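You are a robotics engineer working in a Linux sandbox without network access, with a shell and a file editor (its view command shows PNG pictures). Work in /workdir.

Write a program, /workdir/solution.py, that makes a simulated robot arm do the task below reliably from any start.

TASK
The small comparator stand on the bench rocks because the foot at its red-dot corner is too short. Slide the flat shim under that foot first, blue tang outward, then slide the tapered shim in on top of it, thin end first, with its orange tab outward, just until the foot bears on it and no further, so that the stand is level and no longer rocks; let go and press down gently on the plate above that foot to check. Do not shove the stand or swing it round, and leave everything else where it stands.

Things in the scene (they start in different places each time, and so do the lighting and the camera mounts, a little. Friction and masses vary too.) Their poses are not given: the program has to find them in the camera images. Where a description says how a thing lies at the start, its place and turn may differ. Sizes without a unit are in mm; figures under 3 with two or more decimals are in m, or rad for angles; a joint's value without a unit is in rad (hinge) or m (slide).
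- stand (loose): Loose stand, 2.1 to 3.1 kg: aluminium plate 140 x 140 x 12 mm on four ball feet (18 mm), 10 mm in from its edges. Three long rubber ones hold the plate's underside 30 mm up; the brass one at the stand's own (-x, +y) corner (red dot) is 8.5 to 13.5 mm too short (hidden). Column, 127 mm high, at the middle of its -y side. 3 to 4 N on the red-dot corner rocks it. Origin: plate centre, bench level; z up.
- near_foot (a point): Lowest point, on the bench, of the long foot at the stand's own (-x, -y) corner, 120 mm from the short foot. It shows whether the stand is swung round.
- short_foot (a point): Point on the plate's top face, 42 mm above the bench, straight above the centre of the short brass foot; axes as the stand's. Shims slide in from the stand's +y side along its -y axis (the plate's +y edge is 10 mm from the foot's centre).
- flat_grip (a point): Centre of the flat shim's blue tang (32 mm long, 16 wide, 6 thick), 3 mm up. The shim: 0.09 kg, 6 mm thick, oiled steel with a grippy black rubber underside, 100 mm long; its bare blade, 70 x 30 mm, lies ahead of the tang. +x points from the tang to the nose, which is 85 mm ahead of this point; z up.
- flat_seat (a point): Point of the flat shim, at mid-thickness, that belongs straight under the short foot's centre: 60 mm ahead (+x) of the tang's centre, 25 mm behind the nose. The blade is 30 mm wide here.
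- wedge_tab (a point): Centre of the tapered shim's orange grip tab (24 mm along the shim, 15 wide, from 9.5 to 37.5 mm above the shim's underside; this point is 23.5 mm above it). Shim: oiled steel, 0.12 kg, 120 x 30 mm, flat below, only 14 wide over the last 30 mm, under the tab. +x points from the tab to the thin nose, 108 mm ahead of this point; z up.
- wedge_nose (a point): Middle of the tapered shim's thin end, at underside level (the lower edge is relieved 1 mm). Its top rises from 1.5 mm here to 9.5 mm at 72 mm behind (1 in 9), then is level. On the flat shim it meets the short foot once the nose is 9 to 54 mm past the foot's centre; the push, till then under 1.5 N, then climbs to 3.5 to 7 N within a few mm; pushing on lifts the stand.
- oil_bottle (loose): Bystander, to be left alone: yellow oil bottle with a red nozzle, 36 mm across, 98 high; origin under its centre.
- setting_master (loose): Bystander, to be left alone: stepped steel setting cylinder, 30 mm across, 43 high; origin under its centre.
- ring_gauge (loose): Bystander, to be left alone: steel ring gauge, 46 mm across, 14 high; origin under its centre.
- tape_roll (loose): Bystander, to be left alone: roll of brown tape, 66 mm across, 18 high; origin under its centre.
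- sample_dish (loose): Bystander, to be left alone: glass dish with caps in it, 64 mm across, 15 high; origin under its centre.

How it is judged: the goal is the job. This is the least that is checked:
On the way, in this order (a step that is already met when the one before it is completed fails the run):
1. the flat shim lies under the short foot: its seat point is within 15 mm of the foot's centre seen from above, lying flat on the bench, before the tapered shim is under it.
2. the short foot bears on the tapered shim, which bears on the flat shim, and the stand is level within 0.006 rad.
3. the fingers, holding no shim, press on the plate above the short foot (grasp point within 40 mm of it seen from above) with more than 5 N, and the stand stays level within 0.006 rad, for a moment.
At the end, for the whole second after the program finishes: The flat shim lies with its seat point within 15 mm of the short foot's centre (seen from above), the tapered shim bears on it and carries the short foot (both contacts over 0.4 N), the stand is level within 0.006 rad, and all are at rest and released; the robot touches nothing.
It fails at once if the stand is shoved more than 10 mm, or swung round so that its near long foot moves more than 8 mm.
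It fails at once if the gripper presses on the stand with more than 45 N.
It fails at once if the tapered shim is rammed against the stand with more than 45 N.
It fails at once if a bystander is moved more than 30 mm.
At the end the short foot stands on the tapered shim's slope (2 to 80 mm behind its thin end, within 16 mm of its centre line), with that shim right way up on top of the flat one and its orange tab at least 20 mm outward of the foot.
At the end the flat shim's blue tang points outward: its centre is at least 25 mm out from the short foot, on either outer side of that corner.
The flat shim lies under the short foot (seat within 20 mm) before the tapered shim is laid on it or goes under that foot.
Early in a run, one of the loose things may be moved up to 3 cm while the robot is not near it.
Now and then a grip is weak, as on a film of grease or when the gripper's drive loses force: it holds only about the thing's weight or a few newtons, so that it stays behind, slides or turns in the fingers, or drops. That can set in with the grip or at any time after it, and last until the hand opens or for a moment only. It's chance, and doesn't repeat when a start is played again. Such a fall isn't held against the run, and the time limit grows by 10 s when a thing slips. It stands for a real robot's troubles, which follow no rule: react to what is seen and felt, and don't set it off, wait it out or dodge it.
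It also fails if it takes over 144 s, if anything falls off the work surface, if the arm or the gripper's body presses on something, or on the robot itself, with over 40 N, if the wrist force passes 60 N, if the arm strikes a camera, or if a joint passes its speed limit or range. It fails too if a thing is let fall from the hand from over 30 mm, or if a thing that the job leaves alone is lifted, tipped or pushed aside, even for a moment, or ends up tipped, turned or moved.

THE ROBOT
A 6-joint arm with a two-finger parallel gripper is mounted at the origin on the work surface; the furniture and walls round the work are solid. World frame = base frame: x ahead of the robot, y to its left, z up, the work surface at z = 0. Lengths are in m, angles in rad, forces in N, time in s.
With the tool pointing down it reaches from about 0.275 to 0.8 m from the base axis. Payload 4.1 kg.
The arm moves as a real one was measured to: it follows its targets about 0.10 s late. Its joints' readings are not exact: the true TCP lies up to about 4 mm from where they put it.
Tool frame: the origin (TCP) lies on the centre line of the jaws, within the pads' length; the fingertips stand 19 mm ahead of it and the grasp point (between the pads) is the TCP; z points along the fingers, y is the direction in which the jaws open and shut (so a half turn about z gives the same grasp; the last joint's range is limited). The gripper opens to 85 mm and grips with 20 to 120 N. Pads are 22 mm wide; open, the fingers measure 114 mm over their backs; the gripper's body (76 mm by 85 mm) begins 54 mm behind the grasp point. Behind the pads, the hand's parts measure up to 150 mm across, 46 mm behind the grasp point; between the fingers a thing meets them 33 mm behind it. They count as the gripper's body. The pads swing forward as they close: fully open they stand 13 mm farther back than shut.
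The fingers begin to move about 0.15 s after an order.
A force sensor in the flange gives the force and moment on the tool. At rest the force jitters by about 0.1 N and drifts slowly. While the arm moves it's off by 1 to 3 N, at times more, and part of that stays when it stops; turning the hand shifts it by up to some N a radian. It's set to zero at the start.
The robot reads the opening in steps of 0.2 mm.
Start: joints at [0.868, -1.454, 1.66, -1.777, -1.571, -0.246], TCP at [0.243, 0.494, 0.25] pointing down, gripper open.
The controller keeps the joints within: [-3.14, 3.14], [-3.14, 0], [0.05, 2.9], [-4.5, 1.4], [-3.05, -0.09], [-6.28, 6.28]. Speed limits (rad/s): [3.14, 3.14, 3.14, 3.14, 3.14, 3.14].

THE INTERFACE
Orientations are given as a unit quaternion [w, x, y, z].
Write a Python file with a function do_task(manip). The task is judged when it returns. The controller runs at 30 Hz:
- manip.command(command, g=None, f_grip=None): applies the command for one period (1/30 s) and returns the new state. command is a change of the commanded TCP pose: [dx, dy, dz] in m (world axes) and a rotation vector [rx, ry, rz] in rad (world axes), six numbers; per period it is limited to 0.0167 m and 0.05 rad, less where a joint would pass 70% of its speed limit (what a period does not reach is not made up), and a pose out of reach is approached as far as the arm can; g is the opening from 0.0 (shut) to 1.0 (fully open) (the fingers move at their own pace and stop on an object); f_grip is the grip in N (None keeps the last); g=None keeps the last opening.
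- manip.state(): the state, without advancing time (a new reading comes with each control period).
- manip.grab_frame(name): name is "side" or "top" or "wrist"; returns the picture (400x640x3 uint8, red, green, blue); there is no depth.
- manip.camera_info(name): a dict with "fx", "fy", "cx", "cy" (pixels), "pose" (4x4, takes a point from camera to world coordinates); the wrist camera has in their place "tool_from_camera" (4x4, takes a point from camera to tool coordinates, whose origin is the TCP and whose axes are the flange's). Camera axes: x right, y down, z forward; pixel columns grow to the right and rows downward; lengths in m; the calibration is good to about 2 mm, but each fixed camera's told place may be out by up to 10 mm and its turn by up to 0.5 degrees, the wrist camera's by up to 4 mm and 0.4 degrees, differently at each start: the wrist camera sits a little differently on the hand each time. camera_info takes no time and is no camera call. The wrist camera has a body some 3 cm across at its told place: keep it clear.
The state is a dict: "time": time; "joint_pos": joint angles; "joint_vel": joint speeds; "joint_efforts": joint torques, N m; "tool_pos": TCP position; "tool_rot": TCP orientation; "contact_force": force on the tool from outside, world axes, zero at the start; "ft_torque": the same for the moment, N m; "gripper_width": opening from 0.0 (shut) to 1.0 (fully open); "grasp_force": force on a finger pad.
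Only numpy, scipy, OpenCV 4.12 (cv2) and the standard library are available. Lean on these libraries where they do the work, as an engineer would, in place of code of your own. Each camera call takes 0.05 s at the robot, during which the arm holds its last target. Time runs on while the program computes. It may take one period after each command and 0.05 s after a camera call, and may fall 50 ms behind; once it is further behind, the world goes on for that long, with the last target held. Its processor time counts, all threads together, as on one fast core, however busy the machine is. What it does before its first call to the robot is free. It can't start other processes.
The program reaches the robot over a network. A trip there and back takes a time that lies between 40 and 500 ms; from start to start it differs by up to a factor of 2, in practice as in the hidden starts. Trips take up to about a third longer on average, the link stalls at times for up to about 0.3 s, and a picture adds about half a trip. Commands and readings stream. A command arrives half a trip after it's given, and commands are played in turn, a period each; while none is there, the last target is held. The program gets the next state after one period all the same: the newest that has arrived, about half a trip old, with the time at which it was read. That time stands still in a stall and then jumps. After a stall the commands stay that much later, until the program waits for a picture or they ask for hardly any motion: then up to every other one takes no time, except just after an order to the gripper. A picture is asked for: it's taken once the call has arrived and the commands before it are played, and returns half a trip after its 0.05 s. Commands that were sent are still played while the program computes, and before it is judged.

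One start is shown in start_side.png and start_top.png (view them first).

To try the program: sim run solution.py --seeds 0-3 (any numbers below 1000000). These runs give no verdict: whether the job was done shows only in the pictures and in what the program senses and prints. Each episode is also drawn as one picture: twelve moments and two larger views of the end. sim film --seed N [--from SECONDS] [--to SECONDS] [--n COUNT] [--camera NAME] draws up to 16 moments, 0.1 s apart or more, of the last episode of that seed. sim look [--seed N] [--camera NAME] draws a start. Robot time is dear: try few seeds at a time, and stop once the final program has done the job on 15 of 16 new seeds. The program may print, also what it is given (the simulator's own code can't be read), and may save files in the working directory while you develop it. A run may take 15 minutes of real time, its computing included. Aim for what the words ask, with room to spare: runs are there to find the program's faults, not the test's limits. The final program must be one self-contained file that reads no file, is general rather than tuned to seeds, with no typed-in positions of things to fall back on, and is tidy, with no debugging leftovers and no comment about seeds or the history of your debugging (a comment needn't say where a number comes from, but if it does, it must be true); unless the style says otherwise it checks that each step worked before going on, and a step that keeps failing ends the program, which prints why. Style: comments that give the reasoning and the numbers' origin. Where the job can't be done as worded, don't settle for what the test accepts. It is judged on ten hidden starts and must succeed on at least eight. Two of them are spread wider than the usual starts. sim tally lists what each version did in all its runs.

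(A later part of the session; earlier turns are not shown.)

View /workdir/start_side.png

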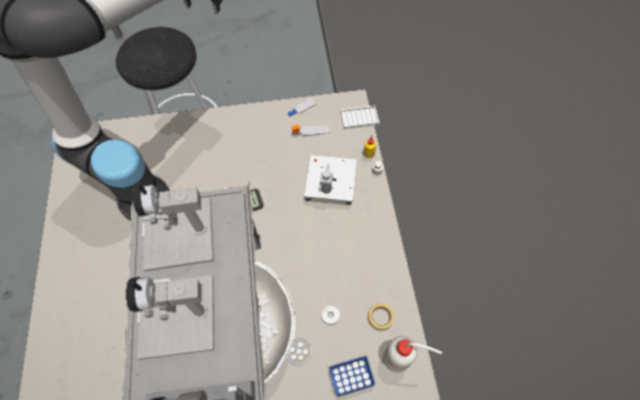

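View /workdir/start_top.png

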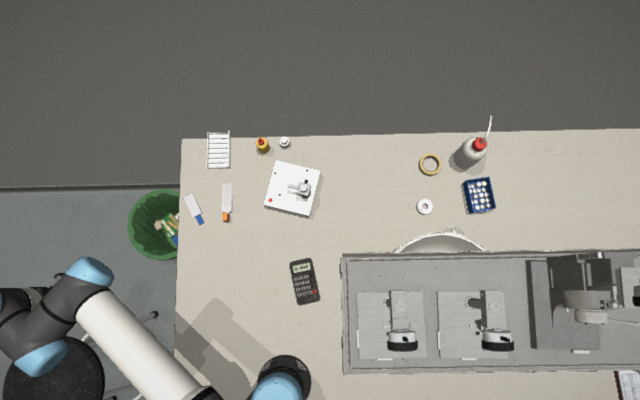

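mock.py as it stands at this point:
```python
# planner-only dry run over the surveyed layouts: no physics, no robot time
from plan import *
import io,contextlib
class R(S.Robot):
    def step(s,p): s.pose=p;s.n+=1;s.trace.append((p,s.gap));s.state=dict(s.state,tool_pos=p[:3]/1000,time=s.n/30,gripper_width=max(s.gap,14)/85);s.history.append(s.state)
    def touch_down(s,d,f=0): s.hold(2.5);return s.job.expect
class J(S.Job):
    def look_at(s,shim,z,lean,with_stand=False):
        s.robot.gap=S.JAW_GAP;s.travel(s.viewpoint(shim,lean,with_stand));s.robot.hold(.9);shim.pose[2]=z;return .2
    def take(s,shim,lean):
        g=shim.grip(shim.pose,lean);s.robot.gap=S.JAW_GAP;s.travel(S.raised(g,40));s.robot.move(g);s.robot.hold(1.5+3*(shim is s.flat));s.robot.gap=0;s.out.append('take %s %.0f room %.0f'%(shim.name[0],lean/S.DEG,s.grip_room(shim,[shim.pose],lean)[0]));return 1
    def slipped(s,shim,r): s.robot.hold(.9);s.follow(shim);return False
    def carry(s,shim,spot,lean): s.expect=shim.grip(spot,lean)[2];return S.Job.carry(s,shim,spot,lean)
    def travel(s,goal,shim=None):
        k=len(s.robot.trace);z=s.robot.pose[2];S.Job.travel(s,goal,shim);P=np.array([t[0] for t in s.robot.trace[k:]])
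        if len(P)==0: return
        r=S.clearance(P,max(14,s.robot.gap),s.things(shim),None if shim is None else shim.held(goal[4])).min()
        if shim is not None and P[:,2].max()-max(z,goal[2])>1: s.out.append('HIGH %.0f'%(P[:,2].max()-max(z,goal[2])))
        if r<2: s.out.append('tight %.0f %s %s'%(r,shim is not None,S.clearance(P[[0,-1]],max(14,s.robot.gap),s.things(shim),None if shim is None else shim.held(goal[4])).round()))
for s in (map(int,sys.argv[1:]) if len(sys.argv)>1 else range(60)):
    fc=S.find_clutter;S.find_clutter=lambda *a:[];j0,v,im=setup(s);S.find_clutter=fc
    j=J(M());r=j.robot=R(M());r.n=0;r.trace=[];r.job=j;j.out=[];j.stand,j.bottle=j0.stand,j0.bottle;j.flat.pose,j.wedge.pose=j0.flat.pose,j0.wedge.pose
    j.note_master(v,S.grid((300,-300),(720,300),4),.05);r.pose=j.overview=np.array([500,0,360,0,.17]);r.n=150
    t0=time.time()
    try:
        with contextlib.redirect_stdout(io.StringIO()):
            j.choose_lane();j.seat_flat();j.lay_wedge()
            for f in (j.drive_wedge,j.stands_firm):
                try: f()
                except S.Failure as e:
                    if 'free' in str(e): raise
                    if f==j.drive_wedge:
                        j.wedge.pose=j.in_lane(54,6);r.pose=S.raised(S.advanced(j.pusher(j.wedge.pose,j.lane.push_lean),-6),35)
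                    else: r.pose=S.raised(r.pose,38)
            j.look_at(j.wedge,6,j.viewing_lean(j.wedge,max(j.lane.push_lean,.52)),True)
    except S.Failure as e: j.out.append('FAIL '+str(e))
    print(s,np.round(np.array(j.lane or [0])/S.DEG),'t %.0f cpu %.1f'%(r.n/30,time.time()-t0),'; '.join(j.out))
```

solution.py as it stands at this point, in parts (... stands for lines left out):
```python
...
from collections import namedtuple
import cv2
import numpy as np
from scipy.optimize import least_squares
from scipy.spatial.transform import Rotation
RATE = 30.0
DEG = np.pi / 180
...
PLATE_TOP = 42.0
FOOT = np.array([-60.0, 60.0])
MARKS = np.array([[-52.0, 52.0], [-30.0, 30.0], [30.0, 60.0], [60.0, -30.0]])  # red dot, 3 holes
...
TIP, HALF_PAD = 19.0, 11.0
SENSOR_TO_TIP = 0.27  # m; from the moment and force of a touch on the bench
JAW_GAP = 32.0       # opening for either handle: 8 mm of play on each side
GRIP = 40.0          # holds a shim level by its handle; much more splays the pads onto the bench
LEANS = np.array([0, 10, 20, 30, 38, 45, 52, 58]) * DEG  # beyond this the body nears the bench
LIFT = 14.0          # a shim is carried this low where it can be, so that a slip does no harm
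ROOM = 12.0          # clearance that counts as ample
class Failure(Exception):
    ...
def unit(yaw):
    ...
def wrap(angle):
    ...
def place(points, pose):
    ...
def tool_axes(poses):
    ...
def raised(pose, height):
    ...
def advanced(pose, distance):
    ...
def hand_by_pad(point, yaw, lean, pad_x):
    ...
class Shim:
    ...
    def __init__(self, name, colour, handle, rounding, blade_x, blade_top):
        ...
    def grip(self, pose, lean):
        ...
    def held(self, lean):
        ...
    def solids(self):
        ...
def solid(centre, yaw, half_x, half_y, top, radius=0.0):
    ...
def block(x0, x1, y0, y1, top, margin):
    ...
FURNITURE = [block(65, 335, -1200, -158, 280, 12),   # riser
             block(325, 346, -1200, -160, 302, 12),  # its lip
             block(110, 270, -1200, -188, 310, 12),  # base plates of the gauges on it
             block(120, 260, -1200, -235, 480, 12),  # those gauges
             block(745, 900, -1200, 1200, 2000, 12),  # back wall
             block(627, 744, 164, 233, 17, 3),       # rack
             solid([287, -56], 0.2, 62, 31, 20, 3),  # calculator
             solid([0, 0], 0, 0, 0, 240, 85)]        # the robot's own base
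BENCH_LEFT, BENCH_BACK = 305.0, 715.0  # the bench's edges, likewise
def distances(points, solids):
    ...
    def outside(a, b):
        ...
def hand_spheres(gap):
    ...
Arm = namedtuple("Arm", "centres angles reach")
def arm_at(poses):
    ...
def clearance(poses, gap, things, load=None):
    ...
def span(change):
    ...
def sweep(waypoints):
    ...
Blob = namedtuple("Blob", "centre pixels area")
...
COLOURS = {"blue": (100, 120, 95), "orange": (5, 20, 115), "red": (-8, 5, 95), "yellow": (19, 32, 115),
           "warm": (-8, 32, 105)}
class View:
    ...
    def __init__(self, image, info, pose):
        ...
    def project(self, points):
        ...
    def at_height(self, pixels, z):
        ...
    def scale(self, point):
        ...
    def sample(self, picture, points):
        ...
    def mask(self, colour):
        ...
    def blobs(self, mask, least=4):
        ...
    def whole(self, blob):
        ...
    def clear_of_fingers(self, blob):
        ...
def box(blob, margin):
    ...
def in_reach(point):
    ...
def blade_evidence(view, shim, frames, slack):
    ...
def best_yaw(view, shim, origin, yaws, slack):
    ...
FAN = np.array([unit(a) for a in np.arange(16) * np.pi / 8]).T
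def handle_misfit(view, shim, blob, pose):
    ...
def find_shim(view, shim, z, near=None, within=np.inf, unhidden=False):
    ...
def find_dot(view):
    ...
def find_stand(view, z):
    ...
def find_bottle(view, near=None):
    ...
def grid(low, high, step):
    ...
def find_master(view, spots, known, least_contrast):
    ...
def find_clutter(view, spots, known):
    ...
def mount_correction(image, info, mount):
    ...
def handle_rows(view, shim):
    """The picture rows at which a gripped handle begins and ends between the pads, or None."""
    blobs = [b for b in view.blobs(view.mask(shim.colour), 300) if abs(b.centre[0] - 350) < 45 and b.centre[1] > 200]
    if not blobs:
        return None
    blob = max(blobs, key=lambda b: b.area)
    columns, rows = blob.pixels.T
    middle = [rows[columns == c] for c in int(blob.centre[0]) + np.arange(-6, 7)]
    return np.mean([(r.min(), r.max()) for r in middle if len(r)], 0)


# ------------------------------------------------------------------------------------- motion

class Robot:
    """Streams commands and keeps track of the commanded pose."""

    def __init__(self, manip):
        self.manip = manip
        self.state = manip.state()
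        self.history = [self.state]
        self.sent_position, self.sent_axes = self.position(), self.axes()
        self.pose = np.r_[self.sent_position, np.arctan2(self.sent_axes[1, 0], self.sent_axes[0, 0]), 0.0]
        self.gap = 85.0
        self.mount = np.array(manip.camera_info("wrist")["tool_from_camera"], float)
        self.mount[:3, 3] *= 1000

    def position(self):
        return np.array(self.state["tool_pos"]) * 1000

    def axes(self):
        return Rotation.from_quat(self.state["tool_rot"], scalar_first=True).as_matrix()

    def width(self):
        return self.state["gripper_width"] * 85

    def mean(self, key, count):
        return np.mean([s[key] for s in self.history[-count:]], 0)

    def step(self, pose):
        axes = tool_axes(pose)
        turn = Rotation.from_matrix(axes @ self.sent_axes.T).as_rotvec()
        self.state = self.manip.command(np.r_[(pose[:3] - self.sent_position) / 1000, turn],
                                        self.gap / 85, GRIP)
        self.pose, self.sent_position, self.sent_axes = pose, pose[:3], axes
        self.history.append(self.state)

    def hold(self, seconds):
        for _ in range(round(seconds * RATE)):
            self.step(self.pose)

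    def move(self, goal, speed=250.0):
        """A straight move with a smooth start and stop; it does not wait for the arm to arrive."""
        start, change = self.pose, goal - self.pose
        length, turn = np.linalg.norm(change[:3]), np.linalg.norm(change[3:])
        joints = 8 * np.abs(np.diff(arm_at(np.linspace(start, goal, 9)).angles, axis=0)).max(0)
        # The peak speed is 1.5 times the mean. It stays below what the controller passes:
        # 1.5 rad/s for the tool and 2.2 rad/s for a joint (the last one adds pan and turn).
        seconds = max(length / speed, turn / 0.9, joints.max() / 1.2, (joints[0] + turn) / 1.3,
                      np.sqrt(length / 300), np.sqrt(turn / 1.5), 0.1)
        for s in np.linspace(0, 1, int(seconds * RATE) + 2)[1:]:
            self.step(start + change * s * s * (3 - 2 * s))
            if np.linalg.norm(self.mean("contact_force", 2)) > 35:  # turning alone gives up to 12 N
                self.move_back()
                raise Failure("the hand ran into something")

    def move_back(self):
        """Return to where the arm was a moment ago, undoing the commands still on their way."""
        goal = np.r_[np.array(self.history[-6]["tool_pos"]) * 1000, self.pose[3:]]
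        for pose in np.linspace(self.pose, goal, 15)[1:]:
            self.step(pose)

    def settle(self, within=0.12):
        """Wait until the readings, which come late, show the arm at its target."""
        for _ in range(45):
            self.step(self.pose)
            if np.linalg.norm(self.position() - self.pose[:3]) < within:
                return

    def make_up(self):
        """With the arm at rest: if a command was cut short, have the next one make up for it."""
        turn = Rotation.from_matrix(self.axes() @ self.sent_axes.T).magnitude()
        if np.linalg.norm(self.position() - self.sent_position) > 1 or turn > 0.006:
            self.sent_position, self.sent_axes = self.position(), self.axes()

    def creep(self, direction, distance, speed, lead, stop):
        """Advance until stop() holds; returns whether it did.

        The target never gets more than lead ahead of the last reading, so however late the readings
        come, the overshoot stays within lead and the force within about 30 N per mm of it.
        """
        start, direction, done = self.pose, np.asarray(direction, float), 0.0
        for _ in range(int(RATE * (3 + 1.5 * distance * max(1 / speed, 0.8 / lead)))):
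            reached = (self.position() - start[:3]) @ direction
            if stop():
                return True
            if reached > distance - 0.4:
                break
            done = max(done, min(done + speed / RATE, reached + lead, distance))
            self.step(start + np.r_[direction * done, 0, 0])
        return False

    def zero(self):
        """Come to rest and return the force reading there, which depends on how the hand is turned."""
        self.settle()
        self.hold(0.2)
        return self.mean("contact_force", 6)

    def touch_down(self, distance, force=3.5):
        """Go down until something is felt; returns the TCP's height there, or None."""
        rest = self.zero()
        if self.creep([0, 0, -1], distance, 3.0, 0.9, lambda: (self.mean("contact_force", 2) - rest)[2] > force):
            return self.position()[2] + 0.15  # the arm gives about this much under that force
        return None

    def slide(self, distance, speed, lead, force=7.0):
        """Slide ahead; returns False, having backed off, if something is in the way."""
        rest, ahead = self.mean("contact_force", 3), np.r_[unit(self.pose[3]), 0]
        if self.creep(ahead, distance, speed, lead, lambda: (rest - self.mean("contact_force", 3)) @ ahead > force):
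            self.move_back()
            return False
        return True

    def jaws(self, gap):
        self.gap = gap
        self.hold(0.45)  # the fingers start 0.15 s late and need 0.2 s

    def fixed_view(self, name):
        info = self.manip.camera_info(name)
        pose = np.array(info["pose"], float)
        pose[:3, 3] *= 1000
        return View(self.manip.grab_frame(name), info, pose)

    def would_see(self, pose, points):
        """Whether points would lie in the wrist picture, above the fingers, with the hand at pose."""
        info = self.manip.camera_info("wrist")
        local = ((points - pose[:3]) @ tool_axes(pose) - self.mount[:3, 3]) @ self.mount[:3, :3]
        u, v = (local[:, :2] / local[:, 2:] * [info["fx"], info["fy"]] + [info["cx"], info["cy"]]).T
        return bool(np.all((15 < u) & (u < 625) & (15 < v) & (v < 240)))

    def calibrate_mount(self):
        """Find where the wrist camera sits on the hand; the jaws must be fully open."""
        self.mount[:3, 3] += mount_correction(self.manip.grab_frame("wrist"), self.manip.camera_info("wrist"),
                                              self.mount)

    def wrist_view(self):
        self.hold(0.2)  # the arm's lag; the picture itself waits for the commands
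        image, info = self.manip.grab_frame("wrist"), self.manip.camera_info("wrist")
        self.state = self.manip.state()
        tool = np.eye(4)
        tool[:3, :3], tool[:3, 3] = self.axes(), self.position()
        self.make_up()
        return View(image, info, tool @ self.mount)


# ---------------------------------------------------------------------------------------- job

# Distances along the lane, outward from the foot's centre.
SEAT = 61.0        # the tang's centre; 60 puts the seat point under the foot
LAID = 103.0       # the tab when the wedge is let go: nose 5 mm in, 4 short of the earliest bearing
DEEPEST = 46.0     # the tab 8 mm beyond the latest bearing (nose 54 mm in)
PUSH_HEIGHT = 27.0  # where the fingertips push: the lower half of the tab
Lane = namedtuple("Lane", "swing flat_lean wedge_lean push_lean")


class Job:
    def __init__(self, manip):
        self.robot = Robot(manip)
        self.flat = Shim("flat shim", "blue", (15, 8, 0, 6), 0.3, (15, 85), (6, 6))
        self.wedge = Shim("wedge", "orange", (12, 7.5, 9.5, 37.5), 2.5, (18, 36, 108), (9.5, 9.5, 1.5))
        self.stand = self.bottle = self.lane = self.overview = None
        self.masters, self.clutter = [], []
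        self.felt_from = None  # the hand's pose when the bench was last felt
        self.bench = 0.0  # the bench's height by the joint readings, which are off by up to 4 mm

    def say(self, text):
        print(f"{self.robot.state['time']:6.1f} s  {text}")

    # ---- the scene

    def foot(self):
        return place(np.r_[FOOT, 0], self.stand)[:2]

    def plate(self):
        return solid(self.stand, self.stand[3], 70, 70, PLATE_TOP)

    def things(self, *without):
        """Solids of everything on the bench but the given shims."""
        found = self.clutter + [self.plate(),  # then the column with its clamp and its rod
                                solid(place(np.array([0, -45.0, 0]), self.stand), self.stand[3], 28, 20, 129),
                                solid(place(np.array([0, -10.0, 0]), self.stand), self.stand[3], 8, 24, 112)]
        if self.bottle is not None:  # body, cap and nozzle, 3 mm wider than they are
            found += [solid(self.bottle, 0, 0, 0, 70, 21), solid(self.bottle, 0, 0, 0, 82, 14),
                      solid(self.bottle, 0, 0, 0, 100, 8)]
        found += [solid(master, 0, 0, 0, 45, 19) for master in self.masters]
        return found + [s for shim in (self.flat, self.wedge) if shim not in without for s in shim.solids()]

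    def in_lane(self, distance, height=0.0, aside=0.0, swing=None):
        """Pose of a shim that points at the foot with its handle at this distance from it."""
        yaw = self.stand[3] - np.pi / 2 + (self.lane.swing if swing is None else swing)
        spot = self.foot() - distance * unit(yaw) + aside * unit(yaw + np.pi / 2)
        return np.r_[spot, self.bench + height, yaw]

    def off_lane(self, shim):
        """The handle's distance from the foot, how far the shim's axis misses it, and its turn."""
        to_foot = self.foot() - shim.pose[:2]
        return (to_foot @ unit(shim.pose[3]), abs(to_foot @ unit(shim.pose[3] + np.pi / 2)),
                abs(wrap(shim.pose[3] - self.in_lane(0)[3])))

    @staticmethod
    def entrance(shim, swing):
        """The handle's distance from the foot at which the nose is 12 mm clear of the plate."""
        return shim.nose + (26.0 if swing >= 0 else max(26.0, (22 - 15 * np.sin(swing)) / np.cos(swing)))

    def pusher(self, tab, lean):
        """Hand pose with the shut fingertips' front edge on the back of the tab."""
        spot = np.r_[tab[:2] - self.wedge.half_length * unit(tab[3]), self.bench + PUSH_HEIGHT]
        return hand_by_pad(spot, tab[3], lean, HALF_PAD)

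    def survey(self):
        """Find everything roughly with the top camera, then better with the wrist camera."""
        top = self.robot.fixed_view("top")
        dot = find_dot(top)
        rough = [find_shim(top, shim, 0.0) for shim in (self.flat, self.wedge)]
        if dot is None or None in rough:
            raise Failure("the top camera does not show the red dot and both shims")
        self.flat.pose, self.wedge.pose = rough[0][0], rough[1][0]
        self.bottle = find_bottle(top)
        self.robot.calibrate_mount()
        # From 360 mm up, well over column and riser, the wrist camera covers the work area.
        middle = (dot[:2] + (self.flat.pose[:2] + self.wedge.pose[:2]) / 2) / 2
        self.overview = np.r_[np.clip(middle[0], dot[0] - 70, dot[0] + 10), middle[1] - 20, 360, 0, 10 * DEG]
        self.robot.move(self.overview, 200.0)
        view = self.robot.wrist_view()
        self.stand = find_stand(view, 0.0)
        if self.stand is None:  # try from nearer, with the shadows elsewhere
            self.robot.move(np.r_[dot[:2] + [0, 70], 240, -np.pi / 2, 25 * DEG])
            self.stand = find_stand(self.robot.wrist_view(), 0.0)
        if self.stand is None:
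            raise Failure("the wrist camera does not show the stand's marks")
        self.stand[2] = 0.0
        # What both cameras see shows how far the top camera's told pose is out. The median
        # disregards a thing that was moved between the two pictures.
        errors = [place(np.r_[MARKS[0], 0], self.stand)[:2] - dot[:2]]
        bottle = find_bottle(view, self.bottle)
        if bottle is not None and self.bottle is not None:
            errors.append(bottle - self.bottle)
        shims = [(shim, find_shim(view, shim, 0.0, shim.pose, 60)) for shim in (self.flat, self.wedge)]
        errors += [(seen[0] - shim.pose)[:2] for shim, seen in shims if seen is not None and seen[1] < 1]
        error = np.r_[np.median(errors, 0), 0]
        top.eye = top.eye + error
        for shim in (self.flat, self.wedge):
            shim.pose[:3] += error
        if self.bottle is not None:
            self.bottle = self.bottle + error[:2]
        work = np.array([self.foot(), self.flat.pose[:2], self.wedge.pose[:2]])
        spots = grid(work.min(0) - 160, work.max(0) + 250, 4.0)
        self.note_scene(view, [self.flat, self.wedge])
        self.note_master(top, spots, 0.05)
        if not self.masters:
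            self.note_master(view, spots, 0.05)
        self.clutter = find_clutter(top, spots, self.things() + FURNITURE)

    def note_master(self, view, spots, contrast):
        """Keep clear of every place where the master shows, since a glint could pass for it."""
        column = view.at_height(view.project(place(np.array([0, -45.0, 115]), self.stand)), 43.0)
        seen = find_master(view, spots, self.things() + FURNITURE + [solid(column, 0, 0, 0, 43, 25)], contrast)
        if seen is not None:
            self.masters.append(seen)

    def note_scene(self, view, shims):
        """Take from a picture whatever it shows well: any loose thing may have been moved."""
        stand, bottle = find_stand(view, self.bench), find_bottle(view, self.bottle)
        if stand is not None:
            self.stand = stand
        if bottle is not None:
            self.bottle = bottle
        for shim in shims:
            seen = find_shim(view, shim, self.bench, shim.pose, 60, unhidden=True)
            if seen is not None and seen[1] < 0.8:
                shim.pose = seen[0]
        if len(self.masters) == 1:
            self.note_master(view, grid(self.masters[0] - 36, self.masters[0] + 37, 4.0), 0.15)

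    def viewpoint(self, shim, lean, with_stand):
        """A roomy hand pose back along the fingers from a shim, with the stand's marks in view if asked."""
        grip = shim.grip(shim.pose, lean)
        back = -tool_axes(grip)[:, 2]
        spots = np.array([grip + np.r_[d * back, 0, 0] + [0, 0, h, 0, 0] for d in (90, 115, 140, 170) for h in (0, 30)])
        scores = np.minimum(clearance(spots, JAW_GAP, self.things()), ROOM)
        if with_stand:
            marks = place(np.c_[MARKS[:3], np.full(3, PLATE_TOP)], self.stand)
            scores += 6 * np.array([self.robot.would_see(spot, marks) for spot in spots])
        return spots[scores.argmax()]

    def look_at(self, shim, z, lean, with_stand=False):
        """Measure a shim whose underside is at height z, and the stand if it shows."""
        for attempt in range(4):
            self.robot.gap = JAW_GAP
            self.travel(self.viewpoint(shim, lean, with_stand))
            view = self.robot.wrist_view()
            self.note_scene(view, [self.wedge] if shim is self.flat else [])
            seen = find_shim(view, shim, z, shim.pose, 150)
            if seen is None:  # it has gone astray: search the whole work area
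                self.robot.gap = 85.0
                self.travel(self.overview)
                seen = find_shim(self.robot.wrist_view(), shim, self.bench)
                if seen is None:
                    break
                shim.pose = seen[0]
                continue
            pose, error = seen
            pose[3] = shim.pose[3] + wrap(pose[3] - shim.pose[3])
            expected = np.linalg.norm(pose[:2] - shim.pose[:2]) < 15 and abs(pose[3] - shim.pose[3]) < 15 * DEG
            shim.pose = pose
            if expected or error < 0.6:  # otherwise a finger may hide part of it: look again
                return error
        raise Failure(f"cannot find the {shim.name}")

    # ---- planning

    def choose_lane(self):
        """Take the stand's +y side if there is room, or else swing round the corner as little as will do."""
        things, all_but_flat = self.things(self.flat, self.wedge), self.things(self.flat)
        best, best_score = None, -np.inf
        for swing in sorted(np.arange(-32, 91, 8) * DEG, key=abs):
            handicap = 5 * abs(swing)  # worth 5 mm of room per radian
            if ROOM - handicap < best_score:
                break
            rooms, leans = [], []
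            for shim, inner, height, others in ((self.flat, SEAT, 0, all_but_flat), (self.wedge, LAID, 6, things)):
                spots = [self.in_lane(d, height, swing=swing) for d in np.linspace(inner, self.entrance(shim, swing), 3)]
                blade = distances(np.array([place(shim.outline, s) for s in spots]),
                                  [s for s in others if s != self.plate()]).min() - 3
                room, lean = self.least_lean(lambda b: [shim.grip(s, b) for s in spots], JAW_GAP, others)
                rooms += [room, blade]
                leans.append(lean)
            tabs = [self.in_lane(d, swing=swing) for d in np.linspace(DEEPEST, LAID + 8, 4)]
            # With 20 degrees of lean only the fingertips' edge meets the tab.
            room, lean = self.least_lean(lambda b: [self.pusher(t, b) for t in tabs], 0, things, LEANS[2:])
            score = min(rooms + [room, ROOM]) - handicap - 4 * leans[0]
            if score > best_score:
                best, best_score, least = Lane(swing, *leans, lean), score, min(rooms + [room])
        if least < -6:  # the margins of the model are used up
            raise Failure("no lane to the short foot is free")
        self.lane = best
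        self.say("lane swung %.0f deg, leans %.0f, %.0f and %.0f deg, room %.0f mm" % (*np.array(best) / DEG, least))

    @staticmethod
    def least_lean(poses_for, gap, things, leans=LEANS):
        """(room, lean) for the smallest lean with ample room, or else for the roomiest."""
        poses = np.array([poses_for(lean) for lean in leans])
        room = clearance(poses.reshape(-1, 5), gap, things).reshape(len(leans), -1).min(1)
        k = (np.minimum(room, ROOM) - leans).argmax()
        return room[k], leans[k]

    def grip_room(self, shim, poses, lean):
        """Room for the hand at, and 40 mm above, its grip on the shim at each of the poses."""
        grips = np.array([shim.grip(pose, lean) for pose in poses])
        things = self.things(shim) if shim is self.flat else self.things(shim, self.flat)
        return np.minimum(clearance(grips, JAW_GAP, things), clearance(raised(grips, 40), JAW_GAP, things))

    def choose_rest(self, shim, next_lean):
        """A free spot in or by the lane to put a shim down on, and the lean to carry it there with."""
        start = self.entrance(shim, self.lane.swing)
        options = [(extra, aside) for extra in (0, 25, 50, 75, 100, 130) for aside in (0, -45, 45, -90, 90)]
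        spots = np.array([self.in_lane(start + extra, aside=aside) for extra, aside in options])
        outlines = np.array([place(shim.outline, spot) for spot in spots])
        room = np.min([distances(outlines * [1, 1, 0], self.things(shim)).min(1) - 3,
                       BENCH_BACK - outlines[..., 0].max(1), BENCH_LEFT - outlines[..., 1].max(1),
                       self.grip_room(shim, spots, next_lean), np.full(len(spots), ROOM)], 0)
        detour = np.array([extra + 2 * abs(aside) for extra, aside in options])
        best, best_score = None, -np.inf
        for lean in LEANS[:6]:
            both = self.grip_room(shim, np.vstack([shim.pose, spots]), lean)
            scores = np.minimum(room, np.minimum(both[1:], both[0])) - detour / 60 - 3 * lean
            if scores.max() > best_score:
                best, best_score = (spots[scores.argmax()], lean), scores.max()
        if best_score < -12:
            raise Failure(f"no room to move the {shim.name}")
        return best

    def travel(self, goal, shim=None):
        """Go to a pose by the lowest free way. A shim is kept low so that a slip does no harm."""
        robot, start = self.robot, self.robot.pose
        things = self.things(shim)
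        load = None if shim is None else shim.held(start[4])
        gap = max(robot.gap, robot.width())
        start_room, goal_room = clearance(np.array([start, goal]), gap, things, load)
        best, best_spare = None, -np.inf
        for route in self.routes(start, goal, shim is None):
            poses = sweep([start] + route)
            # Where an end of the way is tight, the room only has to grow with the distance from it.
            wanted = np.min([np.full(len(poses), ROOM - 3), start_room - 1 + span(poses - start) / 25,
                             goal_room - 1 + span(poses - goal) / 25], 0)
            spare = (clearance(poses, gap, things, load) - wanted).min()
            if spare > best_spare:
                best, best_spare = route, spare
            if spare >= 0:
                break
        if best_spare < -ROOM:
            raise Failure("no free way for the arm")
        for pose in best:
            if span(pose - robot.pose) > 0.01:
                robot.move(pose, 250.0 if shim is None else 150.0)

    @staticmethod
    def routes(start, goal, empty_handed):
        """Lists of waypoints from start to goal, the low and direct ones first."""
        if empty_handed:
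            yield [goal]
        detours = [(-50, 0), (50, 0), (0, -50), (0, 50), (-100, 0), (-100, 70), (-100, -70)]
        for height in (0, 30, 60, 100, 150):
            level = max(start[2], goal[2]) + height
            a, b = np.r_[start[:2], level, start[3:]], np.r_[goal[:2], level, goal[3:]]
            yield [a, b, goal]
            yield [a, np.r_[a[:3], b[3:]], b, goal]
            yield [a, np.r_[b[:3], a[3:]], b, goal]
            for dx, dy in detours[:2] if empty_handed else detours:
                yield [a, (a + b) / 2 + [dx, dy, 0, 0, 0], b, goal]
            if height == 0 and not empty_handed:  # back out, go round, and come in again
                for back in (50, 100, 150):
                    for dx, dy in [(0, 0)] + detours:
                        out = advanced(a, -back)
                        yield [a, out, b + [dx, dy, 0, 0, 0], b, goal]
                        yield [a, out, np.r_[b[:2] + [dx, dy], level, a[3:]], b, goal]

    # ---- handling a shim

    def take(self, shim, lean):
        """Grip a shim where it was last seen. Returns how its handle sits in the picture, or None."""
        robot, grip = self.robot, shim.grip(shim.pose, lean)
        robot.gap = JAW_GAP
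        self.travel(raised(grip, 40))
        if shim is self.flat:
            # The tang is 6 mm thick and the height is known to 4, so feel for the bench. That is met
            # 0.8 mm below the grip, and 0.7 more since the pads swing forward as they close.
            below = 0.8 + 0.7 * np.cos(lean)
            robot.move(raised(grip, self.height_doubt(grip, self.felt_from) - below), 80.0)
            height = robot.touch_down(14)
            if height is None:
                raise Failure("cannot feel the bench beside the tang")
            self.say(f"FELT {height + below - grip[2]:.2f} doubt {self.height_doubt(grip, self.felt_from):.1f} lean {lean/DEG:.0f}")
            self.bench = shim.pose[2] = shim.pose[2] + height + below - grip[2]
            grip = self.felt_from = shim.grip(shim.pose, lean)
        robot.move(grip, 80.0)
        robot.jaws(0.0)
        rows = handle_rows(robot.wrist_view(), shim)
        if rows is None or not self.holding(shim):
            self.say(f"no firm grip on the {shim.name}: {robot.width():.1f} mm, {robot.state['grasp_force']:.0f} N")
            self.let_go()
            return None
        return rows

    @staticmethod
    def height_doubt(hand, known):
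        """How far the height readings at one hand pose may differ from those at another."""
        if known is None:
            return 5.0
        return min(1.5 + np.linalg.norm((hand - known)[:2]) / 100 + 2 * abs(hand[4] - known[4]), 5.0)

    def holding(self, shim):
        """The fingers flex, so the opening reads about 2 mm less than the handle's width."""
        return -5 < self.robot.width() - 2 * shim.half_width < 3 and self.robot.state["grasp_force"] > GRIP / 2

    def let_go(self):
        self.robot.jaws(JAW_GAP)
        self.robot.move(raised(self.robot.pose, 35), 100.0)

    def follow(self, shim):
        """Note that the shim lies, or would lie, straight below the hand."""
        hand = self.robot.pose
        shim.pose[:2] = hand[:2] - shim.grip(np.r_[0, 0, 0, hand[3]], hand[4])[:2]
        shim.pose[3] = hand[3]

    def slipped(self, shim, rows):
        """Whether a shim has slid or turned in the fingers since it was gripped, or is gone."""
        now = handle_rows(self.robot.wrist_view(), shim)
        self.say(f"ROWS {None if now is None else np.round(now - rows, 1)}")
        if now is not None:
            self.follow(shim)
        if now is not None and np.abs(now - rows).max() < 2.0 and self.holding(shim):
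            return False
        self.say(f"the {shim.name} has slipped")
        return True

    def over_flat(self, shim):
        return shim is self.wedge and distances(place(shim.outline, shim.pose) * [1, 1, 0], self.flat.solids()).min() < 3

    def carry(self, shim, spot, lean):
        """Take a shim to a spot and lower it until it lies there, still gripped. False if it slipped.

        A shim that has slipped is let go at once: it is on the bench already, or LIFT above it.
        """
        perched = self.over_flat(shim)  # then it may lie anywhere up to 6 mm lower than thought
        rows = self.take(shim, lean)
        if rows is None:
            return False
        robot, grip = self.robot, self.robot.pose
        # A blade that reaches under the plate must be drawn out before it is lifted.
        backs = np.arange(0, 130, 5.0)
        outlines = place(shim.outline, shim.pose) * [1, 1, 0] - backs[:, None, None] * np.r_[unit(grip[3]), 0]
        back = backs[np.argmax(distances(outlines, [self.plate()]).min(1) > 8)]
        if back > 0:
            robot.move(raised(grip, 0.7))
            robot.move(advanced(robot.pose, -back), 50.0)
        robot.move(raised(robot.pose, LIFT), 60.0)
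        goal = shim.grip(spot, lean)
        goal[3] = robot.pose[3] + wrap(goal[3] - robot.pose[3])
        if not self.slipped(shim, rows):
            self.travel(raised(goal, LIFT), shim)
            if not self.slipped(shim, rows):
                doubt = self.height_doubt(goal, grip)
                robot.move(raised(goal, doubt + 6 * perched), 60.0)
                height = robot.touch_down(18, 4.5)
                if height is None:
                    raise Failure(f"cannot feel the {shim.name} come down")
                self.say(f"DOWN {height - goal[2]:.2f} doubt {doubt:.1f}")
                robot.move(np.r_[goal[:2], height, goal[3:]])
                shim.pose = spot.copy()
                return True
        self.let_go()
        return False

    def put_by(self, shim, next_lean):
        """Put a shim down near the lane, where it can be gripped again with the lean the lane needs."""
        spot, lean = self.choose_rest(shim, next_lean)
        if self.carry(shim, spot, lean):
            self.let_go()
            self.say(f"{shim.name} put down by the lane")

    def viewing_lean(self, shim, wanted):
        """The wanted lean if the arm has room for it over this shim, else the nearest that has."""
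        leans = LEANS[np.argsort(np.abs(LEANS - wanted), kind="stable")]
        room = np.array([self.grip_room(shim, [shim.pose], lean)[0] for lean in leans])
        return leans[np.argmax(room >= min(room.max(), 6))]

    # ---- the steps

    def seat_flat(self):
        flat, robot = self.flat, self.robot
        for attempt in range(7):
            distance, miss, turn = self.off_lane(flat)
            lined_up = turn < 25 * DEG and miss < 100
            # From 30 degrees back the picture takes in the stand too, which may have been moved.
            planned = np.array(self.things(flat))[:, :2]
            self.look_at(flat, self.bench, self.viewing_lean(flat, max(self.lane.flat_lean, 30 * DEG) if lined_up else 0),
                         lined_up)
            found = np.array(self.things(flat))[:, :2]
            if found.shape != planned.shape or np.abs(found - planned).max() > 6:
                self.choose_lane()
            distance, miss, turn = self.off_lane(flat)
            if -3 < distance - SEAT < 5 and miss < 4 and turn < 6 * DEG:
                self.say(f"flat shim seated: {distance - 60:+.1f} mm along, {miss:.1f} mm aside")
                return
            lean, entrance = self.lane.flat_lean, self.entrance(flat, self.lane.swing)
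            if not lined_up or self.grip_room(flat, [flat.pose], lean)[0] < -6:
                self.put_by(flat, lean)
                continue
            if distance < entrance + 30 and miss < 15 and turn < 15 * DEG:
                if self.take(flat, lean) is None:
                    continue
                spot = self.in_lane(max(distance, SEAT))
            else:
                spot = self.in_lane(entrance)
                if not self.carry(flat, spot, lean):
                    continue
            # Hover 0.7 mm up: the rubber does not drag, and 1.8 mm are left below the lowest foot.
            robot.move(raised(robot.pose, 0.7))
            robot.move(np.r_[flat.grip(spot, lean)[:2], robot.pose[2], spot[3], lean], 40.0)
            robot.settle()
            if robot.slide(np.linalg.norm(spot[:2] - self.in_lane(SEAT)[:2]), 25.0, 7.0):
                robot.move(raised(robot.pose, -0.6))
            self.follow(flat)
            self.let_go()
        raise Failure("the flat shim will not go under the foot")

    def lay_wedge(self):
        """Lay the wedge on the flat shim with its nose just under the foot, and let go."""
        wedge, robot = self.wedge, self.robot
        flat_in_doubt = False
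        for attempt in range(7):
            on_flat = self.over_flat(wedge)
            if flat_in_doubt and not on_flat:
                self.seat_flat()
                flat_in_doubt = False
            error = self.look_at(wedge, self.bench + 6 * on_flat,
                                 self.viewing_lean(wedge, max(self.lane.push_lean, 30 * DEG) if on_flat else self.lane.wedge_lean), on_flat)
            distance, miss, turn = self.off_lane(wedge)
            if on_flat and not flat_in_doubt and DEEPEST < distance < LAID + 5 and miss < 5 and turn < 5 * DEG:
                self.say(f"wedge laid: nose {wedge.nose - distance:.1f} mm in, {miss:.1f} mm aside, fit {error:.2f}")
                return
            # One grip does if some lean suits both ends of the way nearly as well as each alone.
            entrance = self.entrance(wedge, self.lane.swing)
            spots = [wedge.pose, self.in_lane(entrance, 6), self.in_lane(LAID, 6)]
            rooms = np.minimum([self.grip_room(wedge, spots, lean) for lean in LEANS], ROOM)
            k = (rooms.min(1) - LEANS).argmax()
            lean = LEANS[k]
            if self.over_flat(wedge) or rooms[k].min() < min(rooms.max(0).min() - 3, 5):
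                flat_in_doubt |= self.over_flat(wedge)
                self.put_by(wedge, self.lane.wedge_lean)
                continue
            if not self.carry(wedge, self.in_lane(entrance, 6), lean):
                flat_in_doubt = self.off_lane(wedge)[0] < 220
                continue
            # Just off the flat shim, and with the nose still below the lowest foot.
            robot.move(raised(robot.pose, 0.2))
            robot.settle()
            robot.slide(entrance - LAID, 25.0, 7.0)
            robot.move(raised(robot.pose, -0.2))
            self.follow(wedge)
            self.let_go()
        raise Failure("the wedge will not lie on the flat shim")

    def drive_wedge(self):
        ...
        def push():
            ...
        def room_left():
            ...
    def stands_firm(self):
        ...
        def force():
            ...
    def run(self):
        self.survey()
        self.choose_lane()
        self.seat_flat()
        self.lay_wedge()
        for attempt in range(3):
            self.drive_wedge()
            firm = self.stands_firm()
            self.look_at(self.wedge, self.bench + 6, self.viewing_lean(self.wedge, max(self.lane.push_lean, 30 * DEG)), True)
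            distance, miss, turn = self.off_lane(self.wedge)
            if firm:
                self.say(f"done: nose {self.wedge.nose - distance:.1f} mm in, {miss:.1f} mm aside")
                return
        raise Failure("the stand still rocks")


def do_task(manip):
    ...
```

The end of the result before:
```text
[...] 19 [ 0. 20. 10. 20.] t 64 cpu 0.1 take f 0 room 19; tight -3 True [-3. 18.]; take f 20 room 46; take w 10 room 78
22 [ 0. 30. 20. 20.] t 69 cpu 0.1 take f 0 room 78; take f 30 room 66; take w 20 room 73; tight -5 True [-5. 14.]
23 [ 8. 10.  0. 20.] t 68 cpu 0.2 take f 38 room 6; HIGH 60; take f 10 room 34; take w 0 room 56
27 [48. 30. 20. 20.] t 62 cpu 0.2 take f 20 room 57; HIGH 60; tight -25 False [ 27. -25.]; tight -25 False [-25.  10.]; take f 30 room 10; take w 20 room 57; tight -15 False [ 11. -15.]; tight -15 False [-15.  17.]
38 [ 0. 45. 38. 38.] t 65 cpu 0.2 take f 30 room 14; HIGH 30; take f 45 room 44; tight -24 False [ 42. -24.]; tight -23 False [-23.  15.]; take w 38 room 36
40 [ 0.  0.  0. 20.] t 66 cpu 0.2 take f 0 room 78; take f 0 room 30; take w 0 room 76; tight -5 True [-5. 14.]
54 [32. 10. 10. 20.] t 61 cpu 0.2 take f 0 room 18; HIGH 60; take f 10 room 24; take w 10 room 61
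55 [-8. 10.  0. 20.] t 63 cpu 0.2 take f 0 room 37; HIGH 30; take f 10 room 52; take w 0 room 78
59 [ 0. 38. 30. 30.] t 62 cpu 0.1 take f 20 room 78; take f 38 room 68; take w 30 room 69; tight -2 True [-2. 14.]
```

```bash
cd /workdir; python3 - <<'E'
s=open('/workdir/solution.py').read()
def rep(a,b):
    global s
    assert s.count(a)>=1,a
    s=s.replace(a,b)
def between(a,b,new):
    global s
    i=s.index(a);j=s.index(b,i);s=s[:i]+new+s[j:]
between("    def viewpoint(","    def look_at(",'''    def viewpoint(self, shim, lean, with_stand):
        """A roomy hand pose back along the fingers from a shim, as near as can be to the wanted lean."""
        options = [(b, back) for b in LEANS for back in (90, 115, 140, 170, 210)]
        grips = np.array([shim.grip(shim.pose, b) for b, _ in options])
        backs = np.array([back for _, back in options])
        spots = grips - np.c_[backs[:, None] * tool_axes(grips)[..., 2], np.zeros((len(grips), 2))]
        scores = np.minimum(clearance(spots, JAW_GAP, self.things()), ROOM) - 4 * np.abs(grips[:, 4] - lean) - backs / 50
        if with_stand:
            marks = place(np.c_[MARKS[:3], np.full(3, PLATE_TOP)], self.stand)
            scores += 6 * np.array([self.robot.would_see(spot, marks) for spot in spots])
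        return spots[scores.argmax()]

''')
between("    def viewing_lean","    # ---- the steps","")
between("            # From 30 degrees back the picture","            found = np.array",'''            planned = np.array(self.things(flat))[:, :2]
            self.look_at(flat, self.bench, self.lane.flat_lean if lined_up else 0.0, lined_up)
''')
between("            error = self.look_at(wedge","            distance, miss, turn = self.off_lane(wedge)",'''            error = self.look_at(wedge, self.bench + 6 * on_flat,
                                 self.lane.push_lean if on_flat else self.lane.wedge_lean, on_flat)
''')
rep("self.viewing_lean(self.wedge, max(self.lane.push_lean, 30 * DEG)), True)","self.lane.push_lean, True)")
rep('''        """Go to a pose by the lowest free way. A shim is kept low so that a slip does no harm."""''','''        """Go to a pose by the lowest free way. With a shim, stop short of the way's last, downward leg."""''')
rep("        for pose in best:\n","        for pose in best if shim is None else best[:-1]:\n")
rep('''                robot.move(np.r_[goal[:2], height, goal[3:]])
                shim.pose = spot.copy()
                return True
''','''                robot.move(np.r_[goal[:2], height, goal[3:]])
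                shim.pose = spot.copy()
                return True
            height = robot.pose[2] - goal[2]
            if height > LIFT + 1:  # it may hang nose down: come down round the nose, so that it cannot jam
                back = shim.nose - np.sqrt(max(shim.nose ** 2 - height ** 2, 0))
                spots = np.array([advanced(raised(goal, LIFT), -back * share) for share in (1, 0.5, 0)])
                robot.move(spots[np.minimum(clearance(spots, JAW_GAP, self.things(shim)), 5).argmax()], 50.0)
''')
rep("A shim that has slipped is let go at once: it is on the bench already, or LIFT above it.","A shim that has slipped is let go from LIFT, since how low it hangs is no longer known.")
open('/workdir/solution.py','w').write(s)
m=open('/workdir/mock.py').read()
m=m.replace("j.viewing_lean(j.wedge,max(j.lane.push_lean,.52))","j.lane.push_lean")
open('/workdir/mock.py','w').write(m)
E
python3 mock.py | grep -e tight -e FAIL -e 'take w.*take w' -e 'room -' -e 'cpu [1-9]'; ./mkdev.sh; for s in 14 12 7 27; do sim run dev.py --seeds $s | grep -v -e printed -e '1 run'; done
```

```text
6 [16. 10.  0. 20.] t 62 cpu 0.1 take f 0 room 78; take f 10 room 54; take w 0 room -1
14 [ 0. 58. 52. 58.] t 69 cpu 0.1 take f 45 room 18; take f 58 room 28; take w 52 room 44; tight 1 False [16.  1.]
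19 [ 0. 20. 10. 20.] t 65 cpu 0.1 take f 0 room 19; tight -3 True [-3. 18.]; take f 20 room 46; take w 10 room 78
22 [ 0. 30. 20. 20.] t 70 cpu 0.1 take f 0 room 78; take f 30 room 66; take w 20 room 73; tight -5 True [-5. 14.]
40 [ 0.  0.  0. 20.] t 66 cpu 0.1 take f 0 room 78; take f 0 room 30; take w 0 room 76; tight -5 True [-5. 14.]
59 [ 0. 38. 30. 30.] t 62 cpu 0.1 take f 20 room 78; take f 38 room 68; take w 30 room 69; tight -2 True [-2. 14.]
seed 14: ran (90.33 s, 0.53 s of it while the program computed)
  peaks (forces smoothed over 0.04 s; joint_speed as a share of its limit): {'wrist_N': 15.99, 'joint_speed': 0.55}
       5.0 s  lane swung 0 deg, leans 58, 45 and 58 deg, room 12 mm
       7.6 s  lane swung 0 deg, leans 58, 45 and 58 deg, room 12 mm
      13.7 s  FELT -0.36 doubt 5.0 lean 30
      16.2 s  ROWS [0. 0.]
      20.8 s  ROWS [ 0.  -0.7]
      25.1 s  DOWN 0.02 doubt 4.0
      26.0 s  flat shim put down by the lane
      33.2 s  FELT -0.58 doubt 5.0 lean 58
      35.7 s  ROWS [ 0.  -0.1]
      37.1 s  ROWS [0. 0.]
      40.0 s  DOWN -0.47 doubt 2.0
      47.3 s  flat shim seated: +0.1 mm along, 1.0 mm aside
      53.4 s  ROWS [0.  0.7]
      56.0 s  ROWS [ 0.  -0.3]
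      60.7 s  DOWN -0.29 doubt 3.8
      66.5 s  wedge laid: nose 6.6 mm in, 0.4 mm aside, fit 0.23
      68.3 s  push starts
      79.2 s  the foot bears: nose 43.8 mm in, push 1.6 N
      86.0 s  pressed with 9.8 N, and the corner gave 0.65 mm; top 0.81
      88.8 s  done: nose 40.2 mm in, 0.3 mm aside
    d/r_16342.pkl mount [ 1.3 -0.6  0.7] bench -0.9 stand [ 5.3581e+02 -2.9891e+02  1.9700e+00  1.9000e-01]
seed 14 drawn, picture: /workdir/pics/film_21_14.png
seed 12: ran (71.58 s, 0.62 s of it while the program computed)
  peaks (forces smoothed over 0.04 s; joint_speed as a share of its limit): {'wrist_N': 21.41, 'joint_speed': 0.55}
       4.9 s  lane swung 64 deg, leans 20, 10 and 20 deg, room 13 mm
      11.6 s  FELT 1.75 doubt 5.0 lean 10
      14.3 s  ROWS [0. 0.]
      17.5 s  ROWS [0. 0.]
      21.1 s  DOWN 1.40 doubt 3.3
      22.1 s  flat shim put down by the lane
      30.0 s  FELT -1.35 doubt 3.7 lean 20
      38.8 s  flat shim seated: +1.7 mm along, 0.2 mm aside
      44.2 s  ROWS [0. 0.]
      45.8 s  ROWS [0. 0.]
      48.7 s  DOWN 0.03 doubt 2.1
      55.3 s  wedge laid: nose 6.8 mm in, 0.8 mm aside, fit 0.26
      57.3 s  push starts
      61.9 s  the foot bears: nose 22.4 mm in, push 1.6 N
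      67.7 s  pressed with 9.3 N, and the corner gave 0.52 mm; top -0.37
      69.9 s  done: nose 21.2 mm in, 0.2 mm aside
    d/r_17666.pkl mount [-1.4  0.6  2.1] bench 0.4 stand [ 6.1493e+02 -1.1709e+02  3.6000e+00 -1.4000e-01]
seed 12 drawn, picture: /workdir/pics/film_22_12.png
seed 7: ran (40.56 s, 0.7 s of it while the program computed)
  peaks (forces smoothed over 0.04 s; joint_speed as a share of its limit): {'wrist_N': 15.06, 'joint_speed': 0.38}
       4.8 s  lane swung -16 deg, leans 20, 10 and 20 deg, room 12 mm
      12.1 s  FELT 1.48 doubt 5.0 lean 10
      14.5 s  ROWS [0. 0.]
      18.8 s  ROWS [ 0.  -0.2]
      22.8 s  DOWN 1.99 doubt 4.9
      23.8 s  flat shim put down by the lane
      30.8 s  FELT -0.22 doubt 5.0 lean 20
      39.0 s  giving up: no room to move the flat shim
    d/r_18812.pkl mount [0.  1.4 0.8] bench 1.3 stand [ 527.34 -249.83    1.75   -0.58]
seed 7 drawn, picture: /workdir/pics/film_23_7.png
seed 27: ran (73.6 s, 0.57 s of it while the program computed)
  peaks (forces smoothed over 0.04 s; joint_speed as a share of its limit): {'wrist_N': 30.6, 'joint_speed': 0.53}
       4.4 s  lane swung 40 deg, leans 20, 20 and 20 deg, room 7 mm
      10.7 s  FELT 1.83 doubt 5.0 lean 0
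      13.1 s  ROWS [-0.4  0.1]
      15.9 s  ROWS [-2.   1.2]
      15.9 s  the flat shim has slipped
      24.6 s  FELT -1.73 doubt 3.9 lean 20
      27.0 s  ROWS [-0.7  0. ]
      28.6 s  ROWS [-0.5  0. ]
      32.0 s  DOWN -1.29 doubt 2.5
      38.7 s  flat shim seated: +0.9 mm along, 0.3 mm aside
      43.1 s  ROWS [0. 0.]
      44.6 s  ROWS [0. 0.]
      47.5 s  DOWN -0.19 doubt 2.0
      52.9 s  wedge laid: nose 5.3 mm in, 0.8 mm aside, fit 0.23
      54.6 s  push starts
      63.7 s  the foot bears: nose 48.4 mm in, push 1.6 N
      69.9 s  pressed with 8.9 N, and the corner gave 0.40 mm; top -1.83
      72.0 s  done: nose 169.2 mm in, 2.4 mm aside
    d/r_19774.pkl mount [-0.1 -2.1 -1.8] bench 0.1 stand [ 5.7088e+02 -1.2612e+02  2.2900e+00  1.6000e-01]
seed 27 drawn, picture: /workdir/pics/film_24_27.png
```

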